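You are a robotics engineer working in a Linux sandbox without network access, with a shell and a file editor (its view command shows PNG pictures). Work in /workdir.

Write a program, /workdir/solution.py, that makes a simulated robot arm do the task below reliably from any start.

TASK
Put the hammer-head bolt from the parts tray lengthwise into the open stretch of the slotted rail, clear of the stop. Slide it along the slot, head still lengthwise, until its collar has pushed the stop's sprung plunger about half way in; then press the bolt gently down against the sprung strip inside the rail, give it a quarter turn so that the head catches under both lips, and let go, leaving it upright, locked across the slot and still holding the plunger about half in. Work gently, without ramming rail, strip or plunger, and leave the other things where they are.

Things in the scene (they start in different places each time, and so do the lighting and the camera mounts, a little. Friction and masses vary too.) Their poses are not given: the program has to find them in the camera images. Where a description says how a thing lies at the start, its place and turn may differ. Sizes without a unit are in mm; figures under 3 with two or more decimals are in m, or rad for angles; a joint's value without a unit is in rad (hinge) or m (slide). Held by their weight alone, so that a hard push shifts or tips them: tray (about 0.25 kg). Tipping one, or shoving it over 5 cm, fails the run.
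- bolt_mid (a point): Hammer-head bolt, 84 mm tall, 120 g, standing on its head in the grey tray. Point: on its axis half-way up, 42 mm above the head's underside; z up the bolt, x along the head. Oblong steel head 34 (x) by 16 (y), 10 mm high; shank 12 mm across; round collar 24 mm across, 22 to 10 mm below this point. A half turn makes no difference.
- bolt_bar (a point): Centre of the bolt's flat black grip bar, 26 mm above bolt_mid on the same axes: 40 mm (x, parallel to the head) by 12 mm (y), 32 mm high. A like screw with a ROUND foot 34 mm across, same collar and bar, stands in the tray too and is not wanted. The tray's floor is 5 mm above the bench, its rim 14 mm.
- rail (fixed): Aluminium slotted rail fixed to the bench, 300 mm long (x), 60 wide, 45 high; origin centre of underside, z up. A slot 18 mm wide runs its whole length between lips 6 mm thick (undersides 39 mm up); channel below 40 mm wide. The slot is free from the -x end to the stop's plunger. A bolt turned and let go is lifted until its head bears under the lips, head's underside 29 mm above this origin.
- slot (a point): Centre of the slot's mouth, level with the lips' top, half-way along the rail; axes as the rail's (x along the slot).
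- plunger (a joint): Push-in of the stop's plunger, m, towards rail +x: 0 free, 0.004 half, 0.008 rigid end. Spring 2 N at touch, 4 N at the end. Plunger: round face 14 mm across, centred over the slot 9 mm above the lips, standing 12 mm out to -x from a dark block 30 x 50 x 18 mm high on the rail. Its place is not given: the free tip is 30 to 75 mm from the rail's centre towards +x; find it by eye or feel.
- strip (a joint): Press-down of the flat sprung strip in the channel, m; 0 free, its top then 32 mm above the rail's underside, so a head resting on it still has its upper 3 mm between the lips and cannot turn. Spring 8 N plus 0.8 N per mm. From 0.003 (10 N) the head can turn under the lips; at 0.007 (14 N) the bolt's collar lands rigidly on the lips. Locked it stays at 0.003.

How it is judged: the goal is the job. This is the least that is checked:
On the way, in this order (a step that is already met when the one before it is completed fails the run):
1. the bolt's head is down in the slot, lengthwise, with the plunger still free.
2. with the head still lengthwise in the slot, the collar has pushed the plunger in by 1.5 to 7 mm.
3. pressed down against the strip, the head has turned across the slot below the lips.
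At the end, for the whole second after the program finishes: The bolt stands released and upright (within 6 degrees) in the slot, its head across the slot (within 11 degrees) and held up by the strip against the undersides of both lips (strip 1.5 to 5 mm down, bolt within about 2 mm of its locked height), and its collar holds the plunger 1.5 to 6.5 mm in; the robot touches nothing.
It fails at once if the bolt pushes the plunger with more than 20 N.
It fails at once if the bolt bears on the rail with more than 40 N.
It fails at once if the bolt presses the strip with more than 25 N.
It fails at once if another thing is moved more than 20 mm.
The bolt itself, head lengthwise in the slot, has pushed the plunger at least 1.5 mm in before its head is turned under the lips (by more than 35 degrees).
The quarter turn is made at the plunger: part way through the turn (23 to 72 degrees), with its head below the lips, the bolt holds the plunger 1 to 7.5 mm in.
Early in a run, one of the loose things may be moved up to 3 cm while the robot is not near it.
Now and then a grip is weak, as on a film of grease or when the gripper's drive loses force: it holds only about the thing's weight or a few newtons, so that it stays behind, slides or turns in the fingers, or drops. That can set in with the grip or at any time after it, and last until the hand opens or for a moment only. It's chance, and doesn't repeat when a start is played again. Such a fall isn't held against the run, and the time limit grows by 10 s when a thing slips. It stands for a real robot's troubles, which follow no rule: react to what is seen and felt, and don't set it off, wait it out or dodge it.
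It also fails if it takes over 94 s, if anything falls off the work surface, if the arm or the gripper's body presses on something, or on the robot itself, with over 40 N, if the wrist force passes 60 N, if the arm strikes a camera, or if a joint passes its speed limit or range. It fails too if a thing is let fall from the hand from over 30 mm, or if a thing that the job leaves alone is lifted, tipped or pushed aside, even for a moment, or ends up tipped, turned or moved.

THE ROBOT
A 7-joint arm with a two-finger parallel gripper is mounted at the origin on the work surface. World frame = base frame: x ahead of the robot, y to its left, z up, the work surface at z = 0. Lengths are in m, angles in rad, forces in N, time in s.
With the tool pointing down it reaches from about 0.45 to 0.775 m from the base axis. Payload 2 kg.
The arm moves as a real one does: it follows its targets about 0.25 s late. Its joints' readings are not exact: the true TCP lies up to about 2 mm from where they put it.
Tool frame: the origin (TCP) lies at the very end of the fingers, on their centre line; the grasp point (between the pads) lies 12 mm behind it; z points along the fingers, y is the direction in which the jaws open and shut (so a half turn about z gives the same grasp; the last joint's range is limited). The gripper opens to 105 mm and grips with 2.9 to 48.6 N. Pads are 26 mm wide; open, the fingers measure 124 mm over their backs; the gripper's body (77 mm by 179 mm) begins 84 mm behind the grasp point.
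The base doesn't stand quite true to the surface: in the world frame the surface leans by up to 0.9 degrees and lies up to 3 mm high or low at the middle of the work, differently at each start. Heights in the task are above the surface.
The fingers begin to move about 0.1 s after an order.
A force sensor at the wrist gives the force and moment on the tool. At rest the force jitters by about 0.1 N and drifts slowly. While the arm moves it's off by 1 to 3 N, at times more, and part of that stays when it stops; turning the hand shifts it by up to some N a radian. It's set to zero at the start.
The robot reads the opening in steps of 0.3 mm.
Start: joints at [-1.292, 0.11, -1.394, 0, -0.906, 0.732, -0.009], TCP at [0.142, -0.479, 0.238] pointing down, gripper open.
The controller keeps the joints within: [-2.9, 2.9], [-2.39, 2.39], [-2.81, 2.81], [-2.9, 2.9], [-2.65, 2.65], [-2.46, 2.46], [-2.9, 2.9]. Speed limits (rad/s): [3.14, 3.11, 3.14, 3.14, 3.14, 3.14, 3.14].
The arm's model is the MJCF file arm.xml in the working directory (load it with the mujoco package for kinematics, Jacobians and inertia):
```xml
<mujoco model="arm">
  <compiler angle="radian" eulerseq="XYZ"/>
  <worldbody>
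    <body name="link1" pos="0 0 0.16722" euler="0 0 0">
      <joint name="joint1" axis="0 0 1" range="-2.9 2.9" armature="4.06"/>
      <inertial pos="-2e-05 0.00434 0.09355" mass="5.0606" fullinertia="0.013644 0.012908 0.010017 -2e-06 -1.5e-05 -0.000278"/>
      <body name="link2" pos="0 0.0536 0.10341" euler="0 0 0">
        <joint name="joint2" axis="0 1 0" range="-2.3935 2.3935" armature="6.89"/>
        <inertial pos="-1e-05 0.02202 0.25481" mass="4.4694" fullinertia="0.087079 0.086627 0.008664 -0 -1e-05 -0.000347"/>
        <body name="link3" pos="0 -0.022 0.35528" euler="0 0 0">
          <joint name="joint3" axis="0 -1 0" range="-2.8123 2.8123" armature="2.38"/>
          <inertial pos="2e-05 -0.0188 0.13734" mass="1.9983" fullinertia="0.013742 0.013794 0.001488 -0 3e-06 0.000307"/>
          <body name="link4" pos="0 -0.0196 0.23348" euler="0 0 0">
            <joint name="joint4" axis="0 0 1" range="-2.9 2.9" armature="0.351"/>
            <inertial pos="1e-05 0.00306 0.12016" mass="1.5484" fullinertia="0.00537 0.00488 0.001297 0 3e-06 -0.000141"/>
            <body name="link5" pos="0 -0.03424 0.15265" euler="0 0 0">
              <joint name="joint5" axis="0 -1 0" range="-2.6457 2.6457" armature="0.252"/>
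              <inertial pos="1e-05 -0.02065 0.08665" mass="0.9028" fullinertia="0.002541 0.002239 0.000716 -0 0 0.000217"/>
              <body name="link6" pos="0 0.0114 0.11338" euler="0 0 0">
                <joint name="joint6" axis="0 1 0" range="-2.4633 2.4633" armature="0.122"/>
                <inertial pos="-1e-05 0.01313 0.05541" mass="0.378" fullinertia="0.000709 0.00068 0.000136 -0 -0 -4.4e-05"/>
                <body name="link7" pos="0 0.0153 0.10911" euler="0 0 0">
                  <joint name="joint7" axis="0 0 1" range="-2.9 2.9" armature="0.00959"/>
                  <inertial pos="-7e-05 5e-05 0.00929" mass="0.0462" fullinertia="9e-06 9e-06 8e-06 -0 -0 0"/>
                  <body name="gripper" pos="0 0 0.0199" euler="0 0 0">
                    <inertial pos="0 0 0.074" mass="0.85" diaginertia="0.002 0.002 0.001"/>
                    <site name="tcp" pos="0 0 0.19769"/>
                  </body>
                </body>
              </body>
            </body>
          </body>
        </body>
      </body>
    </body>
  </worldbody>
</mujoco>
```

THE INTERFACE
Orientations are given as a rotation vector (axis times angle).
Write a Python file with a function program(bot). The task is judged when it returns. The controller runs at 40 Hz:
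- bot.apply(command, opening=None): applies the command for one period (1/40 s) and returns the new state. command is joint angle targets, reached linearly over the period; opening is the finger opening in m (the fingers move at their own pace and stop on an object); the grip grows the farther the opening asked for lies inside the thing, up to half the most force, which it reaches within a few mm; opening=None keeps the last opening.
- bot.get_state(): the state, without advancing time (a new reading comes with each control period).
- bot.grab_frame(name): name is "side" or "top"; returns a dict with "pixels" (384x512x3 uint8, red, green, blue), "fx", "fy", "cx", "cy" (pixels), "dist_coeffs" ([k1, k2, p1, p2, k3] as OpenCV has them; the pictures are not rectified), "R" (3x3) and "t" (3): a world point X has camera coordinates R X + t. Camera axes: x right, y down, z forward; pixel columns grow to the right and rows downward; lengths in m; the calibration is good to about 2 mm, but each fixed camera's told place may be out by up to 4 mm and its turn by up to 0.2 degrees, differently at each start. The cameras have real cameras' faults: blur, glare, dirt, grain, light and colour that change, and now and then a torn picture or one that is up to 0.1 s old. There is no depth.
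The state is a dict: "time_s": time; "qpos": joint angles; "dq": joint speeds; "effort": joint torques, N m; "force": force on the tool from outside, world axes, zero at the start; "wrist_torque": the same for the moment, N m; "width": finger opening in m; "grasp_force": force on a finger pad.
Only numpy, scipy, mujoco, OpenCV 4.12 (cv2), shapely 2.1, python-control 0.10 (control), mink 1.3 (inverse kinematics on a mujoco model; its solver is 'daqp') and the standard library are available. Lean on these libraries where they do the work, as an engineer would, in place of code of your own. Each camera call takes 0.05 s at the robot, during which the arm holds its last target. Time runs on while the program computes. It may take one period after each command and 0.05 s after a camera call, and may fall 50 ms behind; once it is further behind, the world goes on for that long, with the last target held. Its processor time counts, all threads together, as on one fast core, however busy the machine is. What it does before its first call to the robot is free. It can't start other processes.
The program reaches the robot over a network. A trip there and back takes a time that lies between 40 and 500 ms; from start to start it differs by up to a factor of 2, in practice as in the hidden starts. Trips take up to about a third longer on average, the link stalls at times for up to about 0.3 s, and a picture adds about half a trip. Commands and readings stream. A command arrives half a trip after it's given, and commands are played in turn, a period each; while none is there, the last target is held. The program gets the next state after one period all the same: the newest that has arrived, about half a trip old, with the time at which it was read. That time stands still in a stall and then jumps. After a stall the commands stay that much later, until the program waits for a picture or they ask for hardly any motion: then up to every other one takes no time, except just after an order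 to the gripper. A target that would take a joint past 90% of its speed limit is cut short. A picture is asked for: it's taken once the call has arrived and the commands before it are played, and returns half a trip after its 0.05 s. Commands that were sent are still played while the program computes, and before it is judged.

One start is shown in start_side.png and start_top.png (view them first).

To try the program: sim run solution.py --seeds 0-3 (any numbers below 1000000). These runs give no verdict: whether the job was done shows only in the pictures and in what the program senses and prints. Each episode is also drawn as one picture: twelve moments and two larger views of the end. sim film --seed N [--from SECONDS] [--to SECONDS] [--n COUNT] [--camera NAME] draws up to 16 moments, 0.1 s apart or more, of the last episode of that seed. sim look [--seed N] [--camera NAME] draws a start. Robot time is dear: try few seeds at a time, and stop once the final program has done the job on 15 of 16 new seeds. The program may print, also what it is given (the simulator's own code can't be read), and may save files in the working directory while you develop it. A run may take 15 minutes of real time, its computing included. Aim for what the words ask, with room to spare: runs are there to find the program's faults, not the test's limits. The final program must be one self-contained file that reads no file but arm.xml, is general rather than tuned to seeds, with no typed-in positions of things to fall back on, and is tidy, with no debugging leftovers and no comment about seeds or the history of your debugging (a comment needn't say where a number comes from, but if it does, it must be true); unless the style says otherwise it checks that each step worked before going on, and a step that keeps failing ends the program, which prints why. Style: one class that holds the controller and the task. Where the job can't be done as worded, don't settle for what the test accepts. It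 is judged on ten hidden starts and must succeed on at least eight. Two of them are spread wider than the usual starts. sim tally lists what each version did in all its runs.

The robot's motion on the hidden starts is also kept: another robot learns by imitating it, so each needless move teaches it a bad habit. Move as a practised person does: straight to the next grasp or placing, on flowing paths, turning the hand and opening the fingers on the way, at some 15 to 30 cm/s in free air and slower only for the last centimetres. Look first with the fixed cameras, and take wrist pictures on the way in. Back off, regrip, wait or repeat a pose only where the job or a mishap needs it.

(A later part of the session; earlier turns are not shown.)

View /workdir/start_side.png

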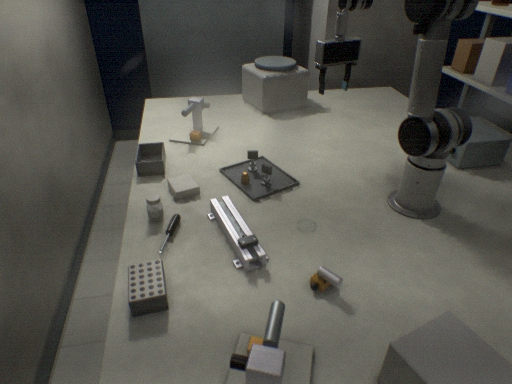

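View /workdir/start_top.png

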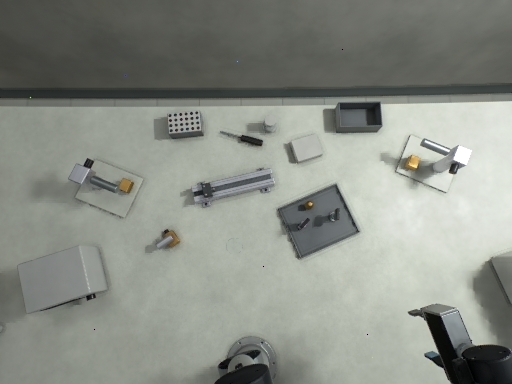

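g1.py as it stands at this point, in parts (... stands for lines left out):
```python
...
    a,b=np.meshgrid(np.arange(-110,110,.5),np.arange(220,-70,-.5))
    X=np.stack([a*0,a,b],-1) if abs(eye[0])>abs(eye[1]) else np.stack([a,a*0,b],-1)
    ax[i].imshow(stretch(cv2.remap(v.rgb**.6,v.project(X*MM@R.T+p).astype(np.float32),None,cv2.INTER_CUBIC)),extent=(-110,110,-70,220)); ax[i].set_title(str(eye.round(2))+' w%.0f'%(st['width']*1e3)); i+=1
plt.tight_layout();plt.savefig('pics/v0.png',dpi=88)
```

```bash
cd /workdir; python - <<'E'
import re
s=open('solution.py').read()
def rep(a,b):
    global s
    assert s.count(a)==1,(s.count(a),a)
    s=s.replace(a,b)
def between(a,b,new):
    global s
    i=s.index(a); j=s.index(b,i); s=s[:i]+new+s[j:]
s=re.sub(r"(?m)^ *print\(('(margin|alike|touch|push|lip|plunger|press|depth|off|caught)'|\[\(round).*\n","",s)
s=re.sub(r"SIDE_VIEW_BIAS = .*\n","",s); rep(" + SIDE_VIEW_BIAS * along","")
rep("HALF_IN = 4 * MM                    # plunger\n","HALF_IN = 4 * MM                    # plunger\nPUSH = HALF_IN + 0.4 * MM           # the hand's way from the first touch, including the give of the grip\n")
s=s.replace("way[-2] + HALF_IN","way[-2] + PUSH").replace("hand_for(HALF_IN - COLLAR","hand_for(PUSH - COLLAR")
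rep("> 2.2 * MM or askew","> 2.5 * MM or askew")
rep("TRIES = 4","TRIES = 6")
rep("        for _ in range(TRIES):\n            self.move(self.over_bolt","        for _ in range(3):\n            self.move(self.over_bolt")
rep("            self.search() if self.grip else self.look_again()\n","            if self.grip is None:\n                self.look_again()\n            else:\n                self.search()\n")
rep("""        began = self.bot.get_state()['time_s']
""","""        began = self.bot.get_state()['time_s']
""")
rep('''        """A picture, with the camera's errors as far as they are known taken out."""\n''','''        """A picture. The time it takes also tells how late the arm will follow its targets."""\n''')
rep("        self.picture_time = (self.state['time_s'] - began) / 3\n","        self.lags.append(.17 + (self.state['time_s'] - began) / 3)\n        self.lag = float(np.clip(min(self.lags[:2]), .25, .9))\n")
rep("        self.lag = .3\n","        self.lag, self.lags = .3, []\n")
rep("    def true(self, view):\n","    def true(self, view):\n        \"\"\"The view with the camera's errors, as far as they are known, taken out.\"\"\"\n")
between("        views = [self.look('top')]\n","        for view in views:\n            pose = self.rail_in","""        side = self.look('side')
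        views = [self.look('top'), side]
        trays = find_tray(views)
        rails = find_rail(views, trays[0])
        if np.any(abs(rails[0] - rails[1])[:3] > [25 * MM, 30 * MM, .05]):
            raise RuntimeError('the cameras disagree about the rail')
        self.note_screws(views, trays)
        self.rail_in = {view.name: pose for view, pose in zip(views, rails)}
        self.unknowns['rail'] = rails[0][:3].copy()
""")
rep("""        self.note_screws(views, trays)
        for view in views:
            self.sight_hand(view)
""","""            self.sight_hand(view)
""")
rep("""        self.bolt, self.decoy = (""","""        if margin < 25:
            raise RuntimeError('the bolt cannot be told from the round-footed screw')
        self.bolt, self.decoy = (""")
rep("""            self.holding, self.lost = False, not self.in_rail
""","""            over_slot = np.linalg.norm(self.pose - self.hand_for(ENTRY, LIP_TOP, self.pose[3])) < 40 * MM
            self.holding, self.in_rail = False, self.in_rail or over_slot
            self.lost = not self.in_rail
""")
rep("""            if self.pose[2] < self.hand_for(0., LIP_TOP + 20 * MM, 0.)[2]:
""","""            if self.standing is None:
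""")
rep("""        grasp = np.r_[underside + TIPS_ON_BOLT * UP, yaw]
""","""        grasp, self.standing = np.r_[underside + TIPS_ON_BOLT * UP, yaw], None
""")
rep("self.friction_now = self.grip = None","self.friction_now = self.grip = self.standing = None")
rep("""        self.survey()
        for _ in range(TRIES):""","""        for _ in range(TRIES):""")
rep("""    def attempt(self):
""","""    def attempt(self):
        if 'rail' not in self.unknowns:
            self.survey()
""")
open('solution.py','w').write(s)
E
cat > t11.py <<'E'
from t7 import *
def job(s):
    V=views(s); T=find_tray(V); b,d,sh,m=find_screws(V,T); R=find_rail(V,T[0]); ims=[]
    for p in (b,d):
        v=V[0]; u,w=project(v,np.r_[p[:2],.035]).round().astype(int); lo=np.array([u-11,w-11])
        im=cv2.resize(stretch(v.rgb[w-11:w+11,u-11:u+11])//1,None,fx=7,fy=7,interpolation=cv2.INTER_CUBIC)
        if p is b:
            for l,uv in draw_screws(v,[BOLT],[b],.005):
                if 'bar top' in l: cv2.polylines(im,[((uv-lo+.5)*7).astype(np.int32)],True,(255,0,0))
            cv2.putText(im,str(s),(2,14),0,.5,(255,0,0))
        ims.append(im)
    return (s,round(m),round(abs(R[1]-R[0])[:2].max()*1e3),round(abs(R[1]-R[0])[2]*1e3)),ims
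if __name__=='__main__':
    r=Pool(4).map(job,range(60)); print(*[x[0] for x in r]); mosaic(sum([x[1] for x in r],[]),12,'pics/v0.png')
E
export OMP_NUM_THREADS=1 OPENBLAS_NUM_THREADS=1; python t11.py; sed -n '1,45p' solution.py; sed -n '/^def flow/,$p' solution.py | head -330
```

```bash
cd /workdir; sed -n '/^def flow/,$p' solution.py | tail -n +331; wc -l solution.py; awk 'length>120{print FNR": "length}' solution.py
```

View /workdir/pics/v0.png

```text
(0, 323, 7, 1) (1, 220, 6, 4) (2, 477, 3, 4) (3, 238, 3, 3) (4, 320, 5, 6) (5, 316, 2, 6) (6, 320, 2, 4) (7, 450, 4, 4) (8, 185, 3, 2) (9, 308, 12, 5) (10, 469, 3, 4) (11, 244, 9, 5) (12, 510, 3, 10) (13, 437, 4, 0) (14, 305, 4, 7) (15, 382, 1, 4) (16, 295, 5, 1) (17, 252, 12, 3) (18, 310, 2, 4) (19, 267, 7, 2) (20, 454, 4, 7) (21, 328, 6, 3) (22, 286, 2, 1) (23, 663, 1, 7) (24, 185, 14, 8) (25, 291, 3, 4) (26, 269, 9, 1) (27, 215, 8, 2) (28, 289, 7, 3) (29, 266, 7, 6) (30, 231, 9, 2) (31, 142, 10, 0) (32, 383, 8, 3) (33, 234, 3, 1) (34, 370, 6, 1) (35, 363, 3, 2) (36, 321, 2, 1) (37, 384, 6, 7) (38, 35, 4, 4) (39, 569, 6, 6) (40, 590, 6, 6) (41, 235, 7, 9) (42, 16, 5, 4) (43, 462, 5, 13) (44, 317, 5, 7) (45, 103, 4, 0) (46, 304, 5, 4) (47, 316, 4, 2) (48, 234, 9, 0) (49, 403, 5, 4) (50, 480, 8, 5) (51, 358, 1, 0) (52, 448, 3, 1) (53, 476, 2, 3) (54, 196, 6, 1) (55, 678, 9, 2) (56, 244, 9, 5) (57, 299, 9, 1) (58, 273, 4, 0) (59, 309, 5, 4)
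"""Lock a hammer-head bolt in a slotted rail, against the sprung plunger of a stop.

Things are located by drawing their known shapes into the pictures and shifting them until they fit.
The gripper is sighted in the same way, and one least-squares survey over all sightings and touches
takes out the cameras' errors. The last millimetres are done by feel.
"""
import itertools
from types import SimpleNamespace as Record

import cv2
import mink
import mujoco
import numpy as np
from scipy.optimize import least_squares

cv2.setNumThreads(1)

MM = 1e-3
PERIOD = 1 / 40
UP = np.array([0., 0., 1.])
FLIP = np.diag([1., -1., -1.])      # hand frame (z up the fingers) <-> tool frame

TRAY_FLOOR, LIP_TOP, STRIP_TOP, LOCKED_AT = 5 * MM, 45 * MM, 32 * MM, 29 * MM
BAR_CENTRE, BOLT_TOP, COLLAR_RADIUS = 68 * MM, 84 * MM, 12 * MM
TIPS_ON_BOLT = BAR_CENTRE - 12 * MM  # finger tips above the head's underside
BOLT_WEIGHT = 1.2
HALF_IN = 4 * MM                    # plunger
PUSH = HALF_IN + 0.4 * MM           # the hand's way from the first touch, including the give of the grip
PRESS_DEPTH = 5.2 * MM              # strip, including the give of the pads
PRESS_FORCE, STRIP_RATE = 11.5, 800.  # N at that depth; N/m
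REST_DEPTH = 0.8 * MM               # strip, while the head only rests on it
STRIP_FRICTION = .18
CAUGHT = np.radians(12)             # turned this far, the head stays under the lips
ENTRY = -31 * MM                    # where the bolt goes in, from the plunger's tip
HEAD_LEVER = 0.25                   # from the wrist sensor to the held bolt's head
SHUT, OPEN, WIDE_OPEN = 0., 38 * MM, 56 * MM
CLEAR = 0.165                       # finger tips above the bench when carrying
BENCH_MIDDLE = np.array([.55, -.05])  # where the bench's height and lean are reckoned from
CRUISE = 0.27                       # m/s in free air
TRIES = 6

JOINT_FRICTION = np.array([8., 12., 6.8, 3., 1.6, 1.2, .25])         # N m
FRICTION_PLAY = np.array([3.4, 3.3, 3.6, 0., 2.8, 2.1, 0.]) * 1e-3   # rad of target that nearly overcome it


def flow(*stops):
    """A smooth path, one point a period: each stretch sets off while the one before is slowing down."""
    stops = [np.r_[stop, 0][:5] for stop in stops]
    stretches, clock = [], 0.
    for change in np.diff(stops, axis=0):
        span = max(np.linalg.norm(change[:3]) / CRUISE, np.linalg.norm(change[3:] / [1.3, .7]))
        ramp = np.clip(np.sqrt(span * .5), .15, .5)
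        stretches.append((change, clock, max(span, ramp), ramp))
        clock += max(span, ramp)
    time = np.arange(PERIOD, max(sum(stretch[1:]) for stretch in stretches) + PERIOD, PERIOD)[:, None]

    def travelled(t, ramp):
        rise = np.clip(t, 0, ramp)
        return rise / 2 - np.sin(np.pi * rise / ramp) * ramp / (2 * np.pi) + np.maximum(t - ramp, 0)

    return stops[0] + sum(change * (travelled(time - begin, ramp) - travelled(time - begin - span, ramp)) / span
                          for change, begin, span, ramp in stretches)


class BoltLocker:
    """Controller and task. A pose is [x, y, z, yaw] of the finger tips' centre, the hand pointing down.
    A step that doesn't work out raises RuntimeError, and run() takes the job up again from where it stands."""

    def __init__(self, bot):
        self.bot = bot
        self.model = mujoco.MjModel.from_xml_path('arm.xml')
        self.data = mujoco.MjData(self.model)
        self.ik = mink.Configuration(self.model)
        self.reach = mink.FrameTask('tcp', 'site', 1., .5, lm_damping=1e-6)
        self.posture = mink.PostureTask(self.model, cost=[1e-4, 1e-4, 1e-4, .01, .005, .005, 1e-4])
        self.limits = [mink.ConfigurationLimit(self.model)]
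        self.unknowns = {'top': np.zeros(6), 'side': np.zeros(6), 'bench': np.zeros(3)}
        self.facts = [lambda u: np.r_[u['top'], u['side']] / np.tile([3 * MM] * 3 + [.002] * 3, 2),
                      lambda u: u['bench'] / [2 * MM, .009, .009]]
        self.hand_sightings = []
        self.history = []
        self.take(bot.get_state())
        self.ik.update(self.state['qpos'])
        self.posture.set_target(self.state['qpos'])
        self.home = self.command = self.sent_before = self.pose
        self.lean = 0.
        self.lag, self.lags = .3, []
        self.friction_now = self.grip = self.standing = None
        self.holding = self.in_rail = self.caught = self.lost = False
        self.tare()

    # ------------------------------------------------------------ sensing and moving

    def take(self, state):
        self.stalled = bool(self.history) and state['time_s'] <= self.history[-1].time
        self.state = state
        self.data.qpos[:] = state['qpos']
        mujoco.mj_kinematics(self.model, self.data)
        self.rotation = self.data.site_xmat[0].reshape(3, 3) @ FLIP
        yaw = np.arctan2(self.rotation[1, 0], self.rotation[0, 0])
        if self.history:
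            yaw = np.unwrap([self.pose[3], yaw])[1]
        self.pose = np.r_[self.data.site_xpos[0], yaw]
        if not self.stalled:
            self.history.append(Record(time=state['time_s'], pose=self.pose, qpos=state['qpos'], effort=state['effort'],
                                       wrench=np.r_[state['force'], state['wrist_torque']]))

    def solve_joints(self, pose, lean):
        """Move self.ik on to a nearby pose; return how far it misses."""
        self.reach.set_target(mink.SE3.from_rotation_and_translation(
            mink.SO3.from_matrix(rot_z(pose[3]) @ rot_y(lean) @ FLIP), pose[:3]))
        for _ in range(2):
            step = mink.solve_ik(self.ik, [self.reach, self.posture], 1., 'daqp', 1e-8, limits=self.limits)
            self.ik.integrate_inplace(step, 1.)
        return np.linalg.norm(self.reach.compute_error(self.ik))

    def send(self, pose, opening=None):
        self.sent_before, self.command = self.command, np.array(pose, float)
        before = self.ik.q.copy()
        self.solve_joints(self.command, self.lean)
        joints = self.ik.q.copy()
        if self.friction_now is not None:
            self.friction_now = np.clip(self.friction_now + (joints - before) / 2e-4, -1, 1)
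            if self.load()[2] < 2.5:
                self.friction_then += .1 * (self.friction_now - self.friction_then)
            joints += FRICTION_PLAY * (self.friction_now - self.friction_then)
        self.take(self.bot.apply(joints, opening))

    def tare(self):
        self.zero = np.mean([moment.wrench for moment in self.history[-8:]], 0)

    def load(self, samples=3):
        """Force and moment on the hand since the last tare."""
        return np.mean([moment.wrench for moment in self.history[-samples:]], 0) - self.zero

    def side_load(self):
        """Level force on the bolt's head, from the moment, which a turn of the hand disturbs less."""
        moment = self.load()[3:]
        return np.array([-moment[1], moment[0], 0]) / HEAD_LEVER

    def speed(self):
        old, new = self.history[-4:][0], self.history[-1]
        return np.linalg.norm((new.pose - old.pose) * [1, 1, 1, .05]) / max(new.time - old.time, PERIOD)

    def wait_until(self, done, seconds, opening=None):
        for _ in range(int(seconds / PERIOD)):
            self.send(self.command, opening)
            if done() and not self.stalled:
                return True
        return False

    def settle(self):
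        self.wait_until(lambda: self.speed() < 2 * MM and np.linalg.norm(self.pose[:3] - self.command[:3]) < MM,
                        self.lag + .7)

    def move(self, *stops, opening=None, guard=None):
        """Follow flow(). A stop is a pose, with the hand's lean about the jaws' axis as a fifth number if any."""
        for point in flow(np.r_[self.command, self.lean], *stops):
            self.lean = point[4]
            self.send(point[:4], opening)
            if guard:
                guard()

    def halt(self, reason):
        self.move(np.r_[self.pose, self.lean])
        raise RuntimeError(reason)

    def guard_bump(self):
        if self.load()[2] > 9:
            self.halt('the hand came down on something')

    def guard_hold(self):
        if self.state['width'] < 7 * MM:
            over_slot = np.linalg.norm(self.pose - self.hand_for(ENTRY, LIP_TOP, self.pose[3])) < 40 * MM
            self.holding, self.in_rail = False, self.in_rail or over_slot
            self.lost = not self.in_rail
            rush = self.command - self.sent_before
            for share in np.linspace(1, 0, 8):
                self.send(self.command + share * rush)
            raise RuntimeError('the bolt has slipped out of the fingers')

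    def creep_down(self, lowest, overrun, force=2.):
        """Go down, with the targets `overrun` ahead of the arm, until a touch; say whether one was felt."""
        while self.load(2)[2] < force and self.command[2] > lowest:
            self.send(self.command - [0, 0, overrun / self.lag * PERIOD * (not self.stalled), 0])
            if self.holding:
                self.guard_hold()
        return self.load(2)[2] >= force

    def open_fingers(self, opening=OPEN):
        self.wait_until(lambda: self.state['width'] > opening - 8 * MM, 1 + self.lag, opening)
        self.holding = False

    def close_fingers(self, up_to=13.5 * MM):
        if not self.wait_until(lambda: self.state['grasp_force'] > 18 and 10 * MM < self.state['width'] < up_to,
                               .9 + self.lag, SHUT):
            self.lost = self.lost or self.state['width'] < 7 * MM
            self.open_fingers(up_to + 24 * MM)
            raise RuntimeError('no firm grip on the bar')
        self.holding = True

    # ------------------------------------------------------------ the survey

    def look(self, name):
        """A picture. The time it takes also tells how late the arm will follow its targets."""
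        began = self.bot.get_state()['time_s']
        view = make_view(name, [self.bot.grab_frame(name) for _ in range(3)])
        self.take(self.bot.get_state())
        self.lags.append(.17 + (self.state['time_s'] - began) / 3)
        self.lag = float(np.clip(min(self.lags[:2]), .25, .9))
        return view

    def true(self, view):
        """The view with the camera's errors, as far as they are known, taken out."""
        return corrected(view, self.unknowns[view.name])

    @staticmethod
    def on_bench(u, xy, height=0.):
        return np.r_[xy[:2], height + u['bench'] @ np.r_[1, xy[:2] - BENCH_MIDDLE]]

    def sighting(self, view, seen, where, spread):
        """The fact that the point where(unknowns) appears at `seen` in the view as now corrected.
        spread: how far off that may be, in pixels or as two level vectors."""
        now = self.true(view)
        pixel = project(now, seen)
        scale = np.linalg.inv((project(now, seen + spread) - pixel).T) if np.ndim(spread) else np.eye(2) / spread
        return lambda u: scale @ (project(corrected(view, u[view.name]), where(u)) - pixel)

    def sight_hand(self, view, *scene):
        """Fit the hand in the view, which ties the camera to the arm; return the scene's parameters."""
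        position = self.pose[:3]
        seen, values = fit_hand(self.true(view), position, self.rotation, self.state['width'], *scene)
        self.hand_sightings.append(self.sighting(view, seen, lambda u: position, 1.))
        return seen, values

    def solve(self):
        """The arm's own error changes from place to place, so its newest sighting counts most."""
        names = list(self.unknowns)
        cuts = np.cumsum([len(self.unknowns[name]) for name in names])[:-1]

        def residuals(x):
            u = dict(zip(names, np.split(x, cuts)))
            *older, newest = self.hand_sightings
            return np.concatenate([fact(u) for fact in self.facts] + [fact(u) / .3 for fact in older] + [newest(u) / .1])

        best = least_squares(residuals, np.concatenate(list(self.unknowns.values())), loss='soft_l1', f_scale=2,
                             x_scale=MM, ftol=1e-3, max_nfev=8)
        self.unknowns = dict(zip(names, np.split(best.x, cuts)))

    def new_unknown(self, value):
        name = len(self.unknowns)
        self.unknowns[name] = np.array(value, float)
        return name

    def survey(self):
        side = self.look('side')
        views = [self.look('top'), side]
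        trays = find_tray(views)
        rails = find_rail(views, trays[0])
        if np.any(abs(rails[0] - rails[1])[:3] > [25 * MM, 30 * MM, .05]):
            raise RuntimeError('the cameras disagree about the rail')
        self.note_screws(views, trays)
        self.rail_in = {view.name: pose for view, pose in zip(views, rails)}
        self.unknowns['rail'] = rails[0][:3].copy()
        for view in views:
            pose = self.rail_in[view.name]
            along, across, _ = rot_z(pose[2]).T
            for back, along_spread in ((0., 1.2 * MM), (.15, 20 * MM)):
                self.facts.append(self.sighting(
                    view, np.r_[pose[:2], LIP_TOP] - back * along, lambda u, back=back: self.on_rail(u, -back, LIP_TOP),
                    np.array([along_spread * along, .5 * MM * across])))
            self.sight_hand(view)
        self.solve()
        self.without_bolt = {view.name: self.paint_out_bolt(view) for view in views}

    def note_screws(self, views, trays):
        bolt, decoy, shift, margin = find_screws([self.true(view) for view in views], trays)
        if margin < 25:
            raise RuntimeError('the bolt cannot be told from the round-footed screw')
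        self.bolt, self.decoy = (self.new_unknown(pose[:2]) for pose in (bolt, decoy))
        self.bolt_place, self.bolt_yaw = self.bolt, bolt[2]
        for name, pose in ((self.bolt, bolt), (self.decoy, decoy)):
            for view, moved in zip(views, (0, shift)):
                self.facts.append(self.sighting(
                    view, np.r_[pose[:2] + moved, TRAY_FLOOR + BAR_CENTRE],
                    lambda u, name=name: self.on_bench(u, u[name], TRAY_FLOOR + BAR_CENTRE), .25))
        self.tray, self.tray_view = trays[0], views[1]
        self.bolt_base = TRAY_FLOOR

    def around_bolt(self, view, *size):
        """Mask of a box around the standing bolt."""
        underside = self.on_bench(self.unknowns, self.unknowns[self.bolt], self.bolt_base)
        return 1 - outside(self.true(view), box(*size, '').points @ rot_z(self.bolt_yaw).T + underside)

    def paint_out_bolt(self, view):
        return cv2.inpaint(view.grey, self.around_bolt(view, -25, 25, -15, 15, -3, 90), 3, cv2.INPAINT_NS)

    def on_rail(self, u, station, height):
        """The point over the slot's middle at `station` beyond the free plunger's tip."""
        x, y, yaw = u['rail']
        return self.on_bench(u, np.array([x + station * np.cos(yaw), y + station * np.sin(yaw)]), height)

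    def rail_axes(self):
        return rot_z(self.unknowns['rail'][2]).T

    def station(self, u, point):
        return (point[:2] - u['rail'][:2]) @ rot_z(u['rail'][2])[:2, 0]

    def held(self, pose, height):
        """Function of the unknowns for the point on the held bolt's axis at `height` above its underside."""
        grip, x = self.grip, rot_z(pose[3])[:, 0]
        return lambda u: pose[:3] + u[grip][0] * x + (u[grip][1] + height - TIPS_ON_BOLT) * UP

    def new_grip(self, offset=(0., 0.)):
        """The bolt's place in the fingers: its offsets along the bar and upward."""
        grip = self.grip = self.new_unknown(offset)
        self.facts.append(lambda u: (u[grip] - offset) / (4 * MM))

    def hand_for(self, station, height, yaw):
        """The pose that brings the held bolt's underside to a place on the rail."""
        offset = self.held(np.r_[0, 0, 0, yaw], 0.)(self.unknowns)
        return np.r_[self.on_rail(self.unknowns, station, height) - offset, yaw]

    def rail_scene(self, view, bolt_faces):
        """Faces behind and between the fingers, with the rail as it was first found in this view."""
        pose = self.rail_in[view.name]
        faces = draw_rail(view, pose)
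        stop = [face for face in faces if face[0].startswith(('plunger', 'block', 'stud'))]
        rail = faces[:-len(stop)]
        stop_in_front = (view.eye[:2] - pose[:2]) @ rot_z(pose[2])[:2, 0] > 0
        return (rail, bolt_faces + stop) if stop_in_front else (rail + stop, bolt_faces)

    def sight_held_bolt(self):
        view = self.look('side')
        self.guard_hold()
        true, thing = self.true(view), SUNK_BOLT if self.in_rail else BOLT

        def scene(p, rotation, origin):
            underside = origin + rotation @ [p[0], 0, p[1] - TIPS_ON_BOLT]
            return self.rail_scene(view, draw(true, thing, rotation, underside, '0 '))

        expected = self.unknowns[self.grip]
        slides = [0] if self.in_rail else [0, 6, 12, 18, 3, 9, 15, -3, -6, -9, -12, -15, -18, -21, -24]
        seen, offset = self.sight_hand(view, scene, [expected + [0, slide * MM] for slide in slides], [MM, MM])
        bar, was = (seen + self.rotation @ [e, 0, dz + BAR_CENTRE - TIPS_ON_BOLT] for e, dz in (offset, expected))
        if not self.in_rail and np.linalg.norm(project(true, bar) - project(true, was)) > 1:
            print('The bolt has shifted in the fingers.')
            self.new_grip(offset)
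        self.facts.append(self.sighting(view, bar, self.held(self.pose, BAR_CENTRE), .2))
        self.solve()

    def sight_bolt_in_rail(self, left):
        """The released bolt's underside and yaw, given the x, y and yaw at which the hand left it."""
        view = self.look('side')
        true, along = self.true(view), self.rail_axes()[0]

        def underside(p):
            return self.on_bench(self.unknowns, p, LOCKED_AT if abs(self.skew(p[2])) > CAUGHT else STRIP_TOP)

        def scene(p, *_):
            return self.rail_scene(view, draw(true, SUNK_BOLT, rot_z(p[2]), underside(p), '0 '))

        def drawing(view, p):
            return sum(scene(p), [])

        shifted = [left + np.r_[along[:2] * way, 0] for way in np.arange(-36, 10, 3) * MM]
        patches = [make_patch(true, scene(shifted[0])[1] + scene(shifted[-1])[1], margin=8, fine=4)]
        best = shifted[misfits(patches, drawing, shifted).argmin()]
        turned = [best + [0, 0, angle] for angle in np.radians(np.arange(-30, 31, 10))]
        best = fit(patches, drawing, turned[misfits(patches, drawing, turned).argmin()], [MM, MM, .06], (.7, 0, 0, 0))
        return np.r_[underside(best), best[2]]

    # ------------------------------------------------------------ fetching the bolt

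    def easy_yaw(self, yaw, xy):
```

```text
        """Of the two equal yaws, the one that needs least of the last joint."""
        swing = np.arctan2(xy[1], xy[0]) - np.arctan2(self.command[1], self.command[0])
        return nearest_half_turn(yaw, self.command[3] + swing + self.ik.q[6] - np.clip(self.ik.q[6], -.9, .9))

    def over_bolt(self, height):
        xy = self.unknowns[self.bolt]
        return np.r_[self.on_bench(self.unknowns, xy, self.bolt_base + height), self.easy_yaw(self.bolt_yaw, xy)]

    def lifted(self, pose):
        """The pose above `pose` at which a held bolt clears everything on the bench."""
        return np.r_[pose[:2], max(pose[2], self.on_bench(self.unknowns, pose, CLEAR)[2]), pose[3:]]

    def look_again(self):
        """Stand aside, out of the top camera's way, and find the screws in the tray afresh."""
        aside = np.r_[rot_z(-.3) @ self.over_bolt(CLEAR)[:3], self.command[3]]
        self.move(self.lifted(self.command), aside, opening=OPEN)
        self.settle()
        views = [self.look('top'), self.look('side')]
        self.note_screws(views, find_tray([self.true(view) for view in views]))
        self.solve()

    def note_shift(self, view, shift):
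        """The bolt has been nudged, so that it appears `shift` pixels from where it did."""
        old, base, true = self.bolt, self.bolt_base + BAR_CENTRE, self.true(view)
        bar = self.on_bench(self.unknowns, self.unknowns[old], base)
        per_mm = project(true, bar + np.eye(3)[:2] * MM) - project(true, bar)
        nudge = np.linalg.solve(per_mm.T, shift) * MM
        new = self.bolt = self.new_unknown(bar[:2] + nudge)
        self.facts.append(lambda u: (u[new] - u[old] - nudge) / (.5 * MM))
        self.tray_view = view

    def pick(self):
        for _ in range(3):
            self.move(self.over_bolt(BOLT_TOP + 45 * MM), opening=OPEN)
            self.settle()
            view = self.look('side')
            alike, shift = likeness(self.tray_view, view, self.around_bolt(view, -25, 25, -11, 11, 45, 90))
            if alike > .78 and abs(shift).max() < 1.9:
                break
            print('The bolt is not where it was seen.')
            if self.grip is None:
                self.look_again()
            else:
                self.search()
        else:
            raise RuntimeError('the bolt is never where it was seen')
        if np.linalg.norm(shift) > .4:
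            self.note_shift(view, shift)
        self.sight_hand(view)
        self.solve()
        self.tare()
        grasp = self.over_bolt(TIPS_ON_BOLT)
        self.move(grasp + [0, 0, 55 * MM, 0], grasp, guard=self.guard_bump)
        self.wait_until(lambda: self.guard_bump() or self.pose[2] < grasp[2] + 3 * MM, self.lag + .3)
        self.new_grip()
        self.close_fingers()
        bolt, base, underside, x = self.bolt, self.bolt_base, self.held(self.pose, 0.), self.rotation[:, 0]
        self.facts.append(lambda u: np.array([x, UP]) @ (underside(u) - self.on_bench(u, u[bolt], base)) / (.6 * MM))

    def carry(self):
        """Stop high enough over the rail that a bolt which has slid down in the fingers does not strike it."""
        yaw = self.easy_yaw(self.unknowns['rail'][2], self.unknowns['rail'])
        hover, risen = self.hand_for(ENTRY, LIP_TOP + 26 * MM, yaw), self.lifted(self.command)
        self.move(risen, np.r_[hover[:2], risen[2], yaw], hover, guard=self.guard_hold)
        self.settle()
        self.sight_held_bolt()

    # ------------------------------------------------------------ a dropped bolt

    def ground(self, points):
        """Height of the bench, or of the tray's floor, under points."""
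        in_tray = (abs((points - np.r_[self.tray[:2], 0]) @ rot_z(self.tray[2]))[..., :2] < [.12, .1]).all(-1)
        bench = self.unknowns['bench']
        return bench[0] + (points[..., :2] - BENCH_MIDDLE) @ bench[1:] + TRAY_FLOOR * in_tray

    def search(self):
        """Look for the bolt from the starting pose, where the pictures can be compared with the first ones."""
        self.lost = True
        self.move(self.lifted(self.command), self.home, opening=OPEN)
        self.settle()
        views = [self.look('top'), self.look('side')]
        decoy, way = self.unknowns[self.decoy], np.array([self.tray[:2], self.unknowns['rail'][:2]])

        def allowed(points):
            xy = points[..., :2]
            return ((xy > way.min(0) - .17).all(-1) & (xy < way.max(0) + .17).all(-1)
                    & (np.linalg.norm(xy - decoy, axis=-1) > 35 * MM))

        gain, rest, pose = find_dropped([newcomers(self.true(view), self.without_bolt[view.name]) for view in views],
                                        self.ground, allowed)
        if gain < 60:
            raise RuntimeError('the bolt is nowhere to be seen')
        print(f'The bolt is {rest.name} at x = {pose[0]:.3f}, y = {pose[1]:.3f}.')
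        if rest.dip:
            self.stand_up(pose)
            self.look_again()
        else:
            self.bolt, self.bolt_yaw, self.tray_view = self.new_unknown(pose[:2]), pose[2], views[1]
            bolt, bar = self.bolt, np.r_[pose[:2], self.ground(np.r_[pose[:2], 0]) + BAR_CENTRE]
            base = self.bolt_base = bar[2] - self.on_bench(self.unknowns, bar, BAR_CENTRE)[2]
            self.facts += [self.sighting(view, bar, lambda u: self.on_bench(u, u[bolt], base + BAR_CENTRE), .4)
                           for view in views]
        self.lost = False

    def joint_travel(self, stops):
        """The longest way any joint goes through the stops from here, infinite if one is out of reach."""
        start, joints, miss = self.ik.q.copy(), [], 0.
        for point in flow(np.r_[self.command, self.lean], *stops)[::4]:
            miss = max(miss, self.solve_joints(point[:4], point[4]))
            joints.append(self.ik.q.copy())
        self.ik.update(start)
        steps = abs(np.diff(joints, axis=0))
        return steps.sum(0).max() if miss < MM and steps.max() < 2.4 * 4 * PERIOD else np.inf

    def plan_stand_up(self, pose, place):
        """Poses for taking the lying bolt's bar at a slant, and for standing it at `place` from each way of lying."""
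        ground = np.r_[pose[:2], self.ground(np.r_[pose[:2], 0])]
        outward = np.arctan2(place[1], place[0])
        plans = []
        for slant, sense, swing in itertools.product((.75, .5), (1, -1), (0, 1, -1, 2, -2)):
            yaw = np.unwrap([self.easy_yaw(pose[2], pose), pose[2] + np.pi * (sense < 0)])[1]
            tips = rot_z(pose[2]) @ [-4 * MM, 0, 13 * MM * np.sin(slant) + 2 * MM]
            turn = np.unwrap([pose[2], outward + swing])[1] - pose[2]
            take, puts = np.r_[ground + tips, yaw, sense * slant], {}
            for rest in RESTS[1:]:
                from_bar = rot_z(pose[2] + turn) @ rot_y(-rest.dip) @ rot_z(-pose[2]) @ (tips - rest.height * UP)
                puts[rest.name] = np.r_[place + BAR_CENTRE * UP + from_bar, yaw + turn, sense * (slant - rest.dip)]
            put = puts['lying flat']
            travel = self.joint_travel([self.lifted(take), take, self.lifted(take), self.lifted(put), put])
            plans.append((travel + (slant < .6), take, puts))
        travel, take, puts = min(plans, key=lambda plan: plan[0])
        if np.isinf(travel):
            raise RuntimeError('the bolt lies out of reach')
        return take, puts

    def stand_up(self, pose):
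        """Stand the lying bolt on its old place in the tray. The jaws' opening tells how it lies."""
        take, puts = self.plan_stand_up(pose, self.on_bench(self.unknowns, self.unknowns[self.bolt_place], TRAY_FLOOR))
        opening = 66 * MM
        try:
            self.move(self.lifted(take), take + [0, 0, 26 * MM, 0, 0], opening=opening)
            self.settle()
            self.tare()
            if self.creep_down(take[2], 3.5 * MM, 3.):
                self.move(np.r_[self.pose + [0, 0, MM, 0], self.lean])
            self.settle()
            self.close_fingers(up_to=43 * MM)
            rest = min(RESTS[1:], key=lambda rest: abs(rest.width - self.state['width']))
            put = puts[rest.name]
            self.move(self.lifted(take), self.lifted(put), put + [0, 0, 16 * MM, 0, 0], guard=self.guard_hold)
            self.settle()
            self.tare()
            self.creep_down(put[2] - 16 * MM, 2.5 * MM)
            self.move(np.r_[self.pose, self.lean])
            self.open_fingers(rest.width + 24 * MM)
            self.move(np.r_[self.command + np.r_[45 * MM * self.rotation[:, 2], 0], self.lean])
        finally:
            self.move(self.lifted(np.r_[self.command, self.lean]), self.lifted(self.command))

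    # ------------------------------------------------------------ moving in contact

    def begin_contact(self, touch):
        """Under load the arm stops making up for its joints' friction and falls short of its targets.
        From here on send() makes up for the friction, and guide() adds up the remaining shortfall."""
        self.data.qpos[:] = touch.qpos
        mujoco.mj_forward(self.model, self.data)
        self.friction_then = np.clip((touch.effort - self.data.qfrc_bias) / JOINT_FRICTION, -1, 1)
        self.friction_now = self.friction_then.copy()
        self.aim, self.aims = np.r_[touch.pose[:3], self.command[3]], []
        self.trim = np.r_[(self.command - self.aim)[:2], -1.7 * MM]

    def end_contact(self):
        self.friction_now = None
        self.command = self.pose.copy()

    def guide(self, target, speed, turn_rate=1.):
        """One period towards a pose; across the rail the hand also yields to the slot."""
        if not self.stalled:
            gap = target - self.aim
            self.aim = self.aim + gap / max(1, np.linalg.norm(gap[:3]) / speed / PERIOD, abs(gap[3]) / turn_rate / PERIOD)
            self.aims.append(self.aim)
            axes = self.rail_axes()
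            short = axes @ (self.aims[-int(self.lag / PERIOD):][0] - self.pose)[:3]
            short -= np.clip(short, -.2 * MM, .2 * MM)
            push = self.side_load() @ axes[1]
            short[1] += .8 * MM * (push - np.clip(push, -2, 2))
            self.trim = np.clip(self.trim + .4 * PERIOD / self.lag * short @ axes, -6 * MM, 6 * MM)
        self.send(self.aim + np.r_[self.trim, 0])
        self.guard_hold()
        if np.linalg.norm(self.side_load()) > 15 or self.load()[2] > 20:
            raise RuntimeError('the bolt jams in the rail')

    def guide_to(self, target, speed, watch=lambda: False, near=.6 * MM):
        """Go on until the hand is there, or until watch() says so."""
        gap = target - self.aim
        for _ in range(int((np.linalg.norm(gap[:3]) / speed + abs(gap[3]) + self.lag + .6) / PERIOD)):
            self.guide(target, speed)
            gap = target - self.pose
            if watch() or all(abs(self.rail_axes() @ gap[:3]) < [near, 2 * near, near]) and abs(gap[3]) < .02:
                break

    def guard_strip(self, least=4.):
        """With the hand low enough to press, the strip must be felt to push back."""
        if max(moment.pose[2] for moment in self.history[-6:]) < self.strip_z - .8 * MM and self.load(5)[2] < least:
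            raise RuntimeError('the bolt gives way in the fingers')

    # ------------------------------------------------------------ work in the rail

    def lower(self, aim):
        """Let the head down at `aim` until it bears on something. Return the moment before the touch, and
        whether it has reached the strip, which gives way to a firm push where a lip does not."""
        self.move(np.r_[aim[:2], min(self.command[2], aim[2] + LIP_TOP - STRIP_TOP + 7 * MM), aim[3]], guard=self.guard_hold)
        self.wait_until(lambda: self.pose[2] < self.command[2] + 3 * MM, self.lag)
        self.tare()
        while self.creep_down(aim[2] + 2 * MM, 2.2 * MM) or self.creep_down(aim[2] - 9 * MM, 1.6 * MM):
            touch = self.history[-3]
            if touch.pose[2] < aim[2] + 4.5 * MM:
                return touch, True
            self.move(np.r_[self.command[:2], touch.pose[2] - 3.2 * MM, aim[3]])
            self.wait_until(lambda: self.load()[2] > 13, self.lag + .2)
            force, given = self.load()[2], touch.pose[2] - self.pose[2]
            if force > 6.5:
                return touch, force < 11 and given > 1.2 * MM
            if force > 2:
                break
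        self.sight_held_bolt()
        underside = self.held(self.pose, 0.)(self.unknowns)
        self.in_rail = underside[2] < self.on_bench(self.unknowns, underside, LIP_TOP - 6 * MM)[2]
        if self.in_rail:
            raise RuntimeError('the bolt gives way in the fingers')
        return self.history[-1], False

    def insert(self):
        """Lower the head into the slot; if it meets a lip, try again to the side away from that lip."""
        yaw, across, side = nearest_half_turn(self.unknowns['rail'][2], self.command[3]), self.rail_axes()[1], 0
        for offset in np.array([0, 1.4, -1.4, 2.8, -2.8]) * MM:
            touch, self.in_rail = self.lower(self.hand_for(ENTRY, STRIP_TOP, yaw) + np.r_[side * offset * across, 0])
            if self.in_rail:
                break
            load = self.load(8)
            borne_at = (np.cross(UP, load[3:]) - HEAD_LEVER * load[:3]) @ across
            side = side or -np.sign(borne_at)
            self.move(np.r_[self.command[:2], touch.pose[2] + 5 * MM, yaw])
            self.settle()
        else:
            raise RuntimeError('the head does not go into the slot')
        underside = self.held(touch.pose, 0.)
        self.facts.append(lambda u: (underside(u) - self.on_bench(u, underside(u), STRIP_TOP))[2:] / (.3 * MM))
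        self.strip_z = touch.pose[2]
        self.begin_contact(touch)
        self.guide(self.aim, MM)
        self.solve()
        if self.unknowns[self.grip][1] < -6 * MM:
            raise RuntimeError('the bolt hangs too low in the fingers to be turned')

    def depth(self):
        """How far the held bolt's collar stands beyond the free plunger's tip."""
        return self.station(self.unknowns, self.held(self.pose, 0.)(self.unknowns)) + COLLAR_RADIUS

    def slide(self):
        """Slide with the head resting on the strip until the plunger's 2 N are felt, and on to half way."""
        along = self.rail_axes()[0]
        slope = self.unknowns['bench'][1:] @ along[:2]
        forward = np.r_[along + slope * UP, 0]
        origin = np.r_[self.aim[:2], self.strip_z - REST_DEPTH, self.aim[3]]
        self.guide_to(origin, 8 * MM, lambda: self.load()[2] > 6.5, near=0)
        origin, begun = origin - forward * self.depth(), self.depth()
        if begun > -9 * MM:
            self.guide_to(origin - forward * 12 * MM, 10 * MM)
        way, drag = [], []
        while True:
            overrun = 2.2 * MM if self.depth() > -8 * MM else 3.5 * MM
            self.guide(origin + forward * 10 * MM, overrun / self.lag)
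            self.guard_strip()
            way.append(self.depth())
            drag.append(-(3 * self.side_load() + self.load()[:3]) @ along / 4 - STRIP_FRICTION * self.load()[2])
            before = [d for s, d in zip(way, drag) if way[-1] - 3 * MM < s < way[-1] - .7 * MM]
            if way[-1] > max(way[0] + 4 * MM, -8 * MM) and before and drag[-1] > np.median(before) + 1.1:
                break
            if way[-1] > 7 * MM or len(way) * PERIOD > 30 * self.lag:
                raise RuntimeError('the plunger was not felt')
        collar = self.held(self.history[-2].pose, 0.)
        self.facts.append(lambda u: [(self.station(u, collar(u)) + COLLAR_RADIUS) / (.3 * MM)])
        self.strip_z += slope * (way[-2] + PUSH - begun)
        target = origin + forward * (way[-2] + PUSH)
        self.guide_to(np.r_[target[:2], self.strip_z - REST_DEPTH, target[3]], 2.2 * MM / self.lag, self.guard_strip)

    def press(self):
        """The strip's force tells whether the head is well below the lips."""
        for _ in range(3):
            self.guide_to(np.r_[self.aim[:2], self.strip_z - PRESS_DEPTH, self.aim[3]], 8 * MM,
                          lambda: self.load()[2] > 14)
            self.guard_strip(7)
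            lacking = PRESS_FORCE - self.load(5)[2]
            if abs(lacking) < 1.1:
                return
            self.strip_z = self.pose[2] + PRESS_DEPTH - np.clip(lacking / STRIP_RATE, -2 * MM, 3 * MM)
        raise RuntimeError('the strip does not answer as it should')

    def skew(self, yaw):
        return nearest_half_turn(yaw - self.unknowns['rail'][2], 0)

    def turn(self):
        """Turn about the bolt's own axis until the head is across the slot, clockwise if the wrist has room."""
        first, skew = self.aim[3], self.skew(self.aim[3])
        sense = np.sign(skew) if abs(skew) > CAUGHT else (-1 if self.ik.q[6] < 1.1 else 1)
        angle = sense * np.pi / 2 - skew
        offset = self.unknowns[self.grip][0]
        axis = self.aim[:3] + offset * rot_z(first)[:, 0]

        def watch():
            self.guard_strip(6)
            if abs(self.load()[5]) > .4 or self.state['width'] > 14 * MM:
                raise RuntimeError('the head does not turn')

        for share in np.linspace(0, 1, 10 + int(35 * abs(angle))):
            yaw = first + angle * share ** 3 * (10 - 15 * share + 6 * share ** 2)
            target = np.r_[axis - offset * rot_z(yaw)[:, 0], yaw]
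            self.guide(target, 20 * MM, 2.)
            watch()
        self.guide_to(target, 10 * MM, lambda: watch() or abs(self.pose[3] - yaw) < .012)

    def centre(self):
        """Side-on, the camera shows where along the bar the fingers hold; put right what that has cost."""
        self.sight_held_bolt()
        target = np.r_[self.hand_for(PUSH - COLLAR_RADIUS, 0., self.aim[3])[:2], self.aim[2:]]
        off = self.rail_axes() @ (target - self.pose)[:3]
        if abs(off[0]) > MM or abs(off[1]) > 1.5 * MM:
            self.guide_to(target, 6 * MM, self.guard_strip)

    def let_go(self):
        """Ease off until the lips take the strip's force, and open."""
        self.guide_to(np.r_[self.aim[:2], self.strip_z - 2.6 * MM, self.aim[3]], 8 * MM,
                      lambda: self.load(2)[2] < 8 or self.pose[2] > self.strip_z - 3.6 * MM)
        self.withdraw()

    def withdraw(self):
        """Open, draw the fingers up clear of the bar, and see how the bolt stands in the rail."""
        left = np.r_[self.held(self.pose, 0.)(self.unknowns)[:2], self.pose[3]]
        self.end_contact()
        self.open_fingers()
        self.move(self.command + [0, 0, 70 * MM, 0])
        self.settle()
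        self.standing = self.sight_bolt_in_rail(left)

    def check(self):
        depth = self.station(self.unknowns, self.standing) + COLLAR_RADIUS
        askew = np.pi / 2 - abs(self.skew(self.standing[3]))
        report = f'the plunger is seen {depth / MM:.1f} mm in, the head {np.degrees(askew):.0f} degrees off square'
        if abs(depth - HALF_IN) > 2.5 * MM or askew > np.radians(9):
            raise RuntimeError(report)
        print(f'Locked: {report}.')

    def regrip(self):
        """Take hold afresh of the bolt that stands in the rail."""
        yaw = nearest_half_turn(self.standing[3], self.command[3])
        self.caught = abs(self.skew(yaw)) > CAUGHT
        underside = self.standing[:3]
        if not self.caught:
            yaw -= self.skew(yaw)
            underside = self.on_rail(self.unknowns, self.station(self.unknowns, underside), STRIP_TOP)
        grasp, self.standing = np.r_[underside + TIPS_ON_BOLT * UP, yaw], None
        self.tare()
        self.move(grasp + [0, 0, 60 * MM, 0], grasp, opening=WIDE_OPEN, guard=self.guard_bump)
        self.settle()
        self.tare()
        self.zero[2] -= BOLT_WEIGHT
        self.close_fingers()
        self.new_grip()
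        self.strip_z = self.pose[2] + (STRIP_TOP - LOCKED_AT) * self.caught
        self.begin_contact(self.history[-1])

    def recover(self):
        """Leave the bolt standing safely, ready for a new grip."""
        if self.lost:
            self.in_rail = self.caught = False
        elif self.in_rail:
            if self.holding and abs(self.skew(self.pose[3])) < CAUGHT and self.depth() > -6 * MM:
                away = self.pose + np.r_[-self.rail_axes()[0] * (self.depth() + 14 * MM), -self.skew(self.pose[3])]
                self.end_contact()
                self.move(away + [0, 0, MM, 0])
                self.settle()
            if self.standing is None:
                self.withdraw()

    def attempt(self):
        if 'rail' not in self.unknowns:
            self.survey()
        if self.in_rail:
            self.regrip()
        else:
            if not self.holding:
                self.fetch()
            self.carry()
            self.insert()
        if not self.caught:
            self.slide()
        self.press()
        self.turn()
        self.centre()
        self.let_go()
        self.check()

    def fetch(self):
        """A bolt that has slipped close by may have stayed where it stood; pick() searches if it hasn't."""
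        if self.lost and np.linalg.norm(self.pose[:2] - self.unknowns[self.bolt]) > 25 * MM:
            self.search()
        self.lost = False
        self.pick()

    def run(self):
        for _ in range(TRIES):
            try:
                return self.attempt()
            except RuntimeError as mishap:
                print(f'At {self.state["time_s"]:.1f} s: {mishap}.')
                self.recover()
        print(f'Giving up after {TRIES} tries.')


def program(bot):
    BoltLocker(bot).run()
1290 solution.py
142: 121
386: 124
737: 121
1048: 122
1080: 125
```

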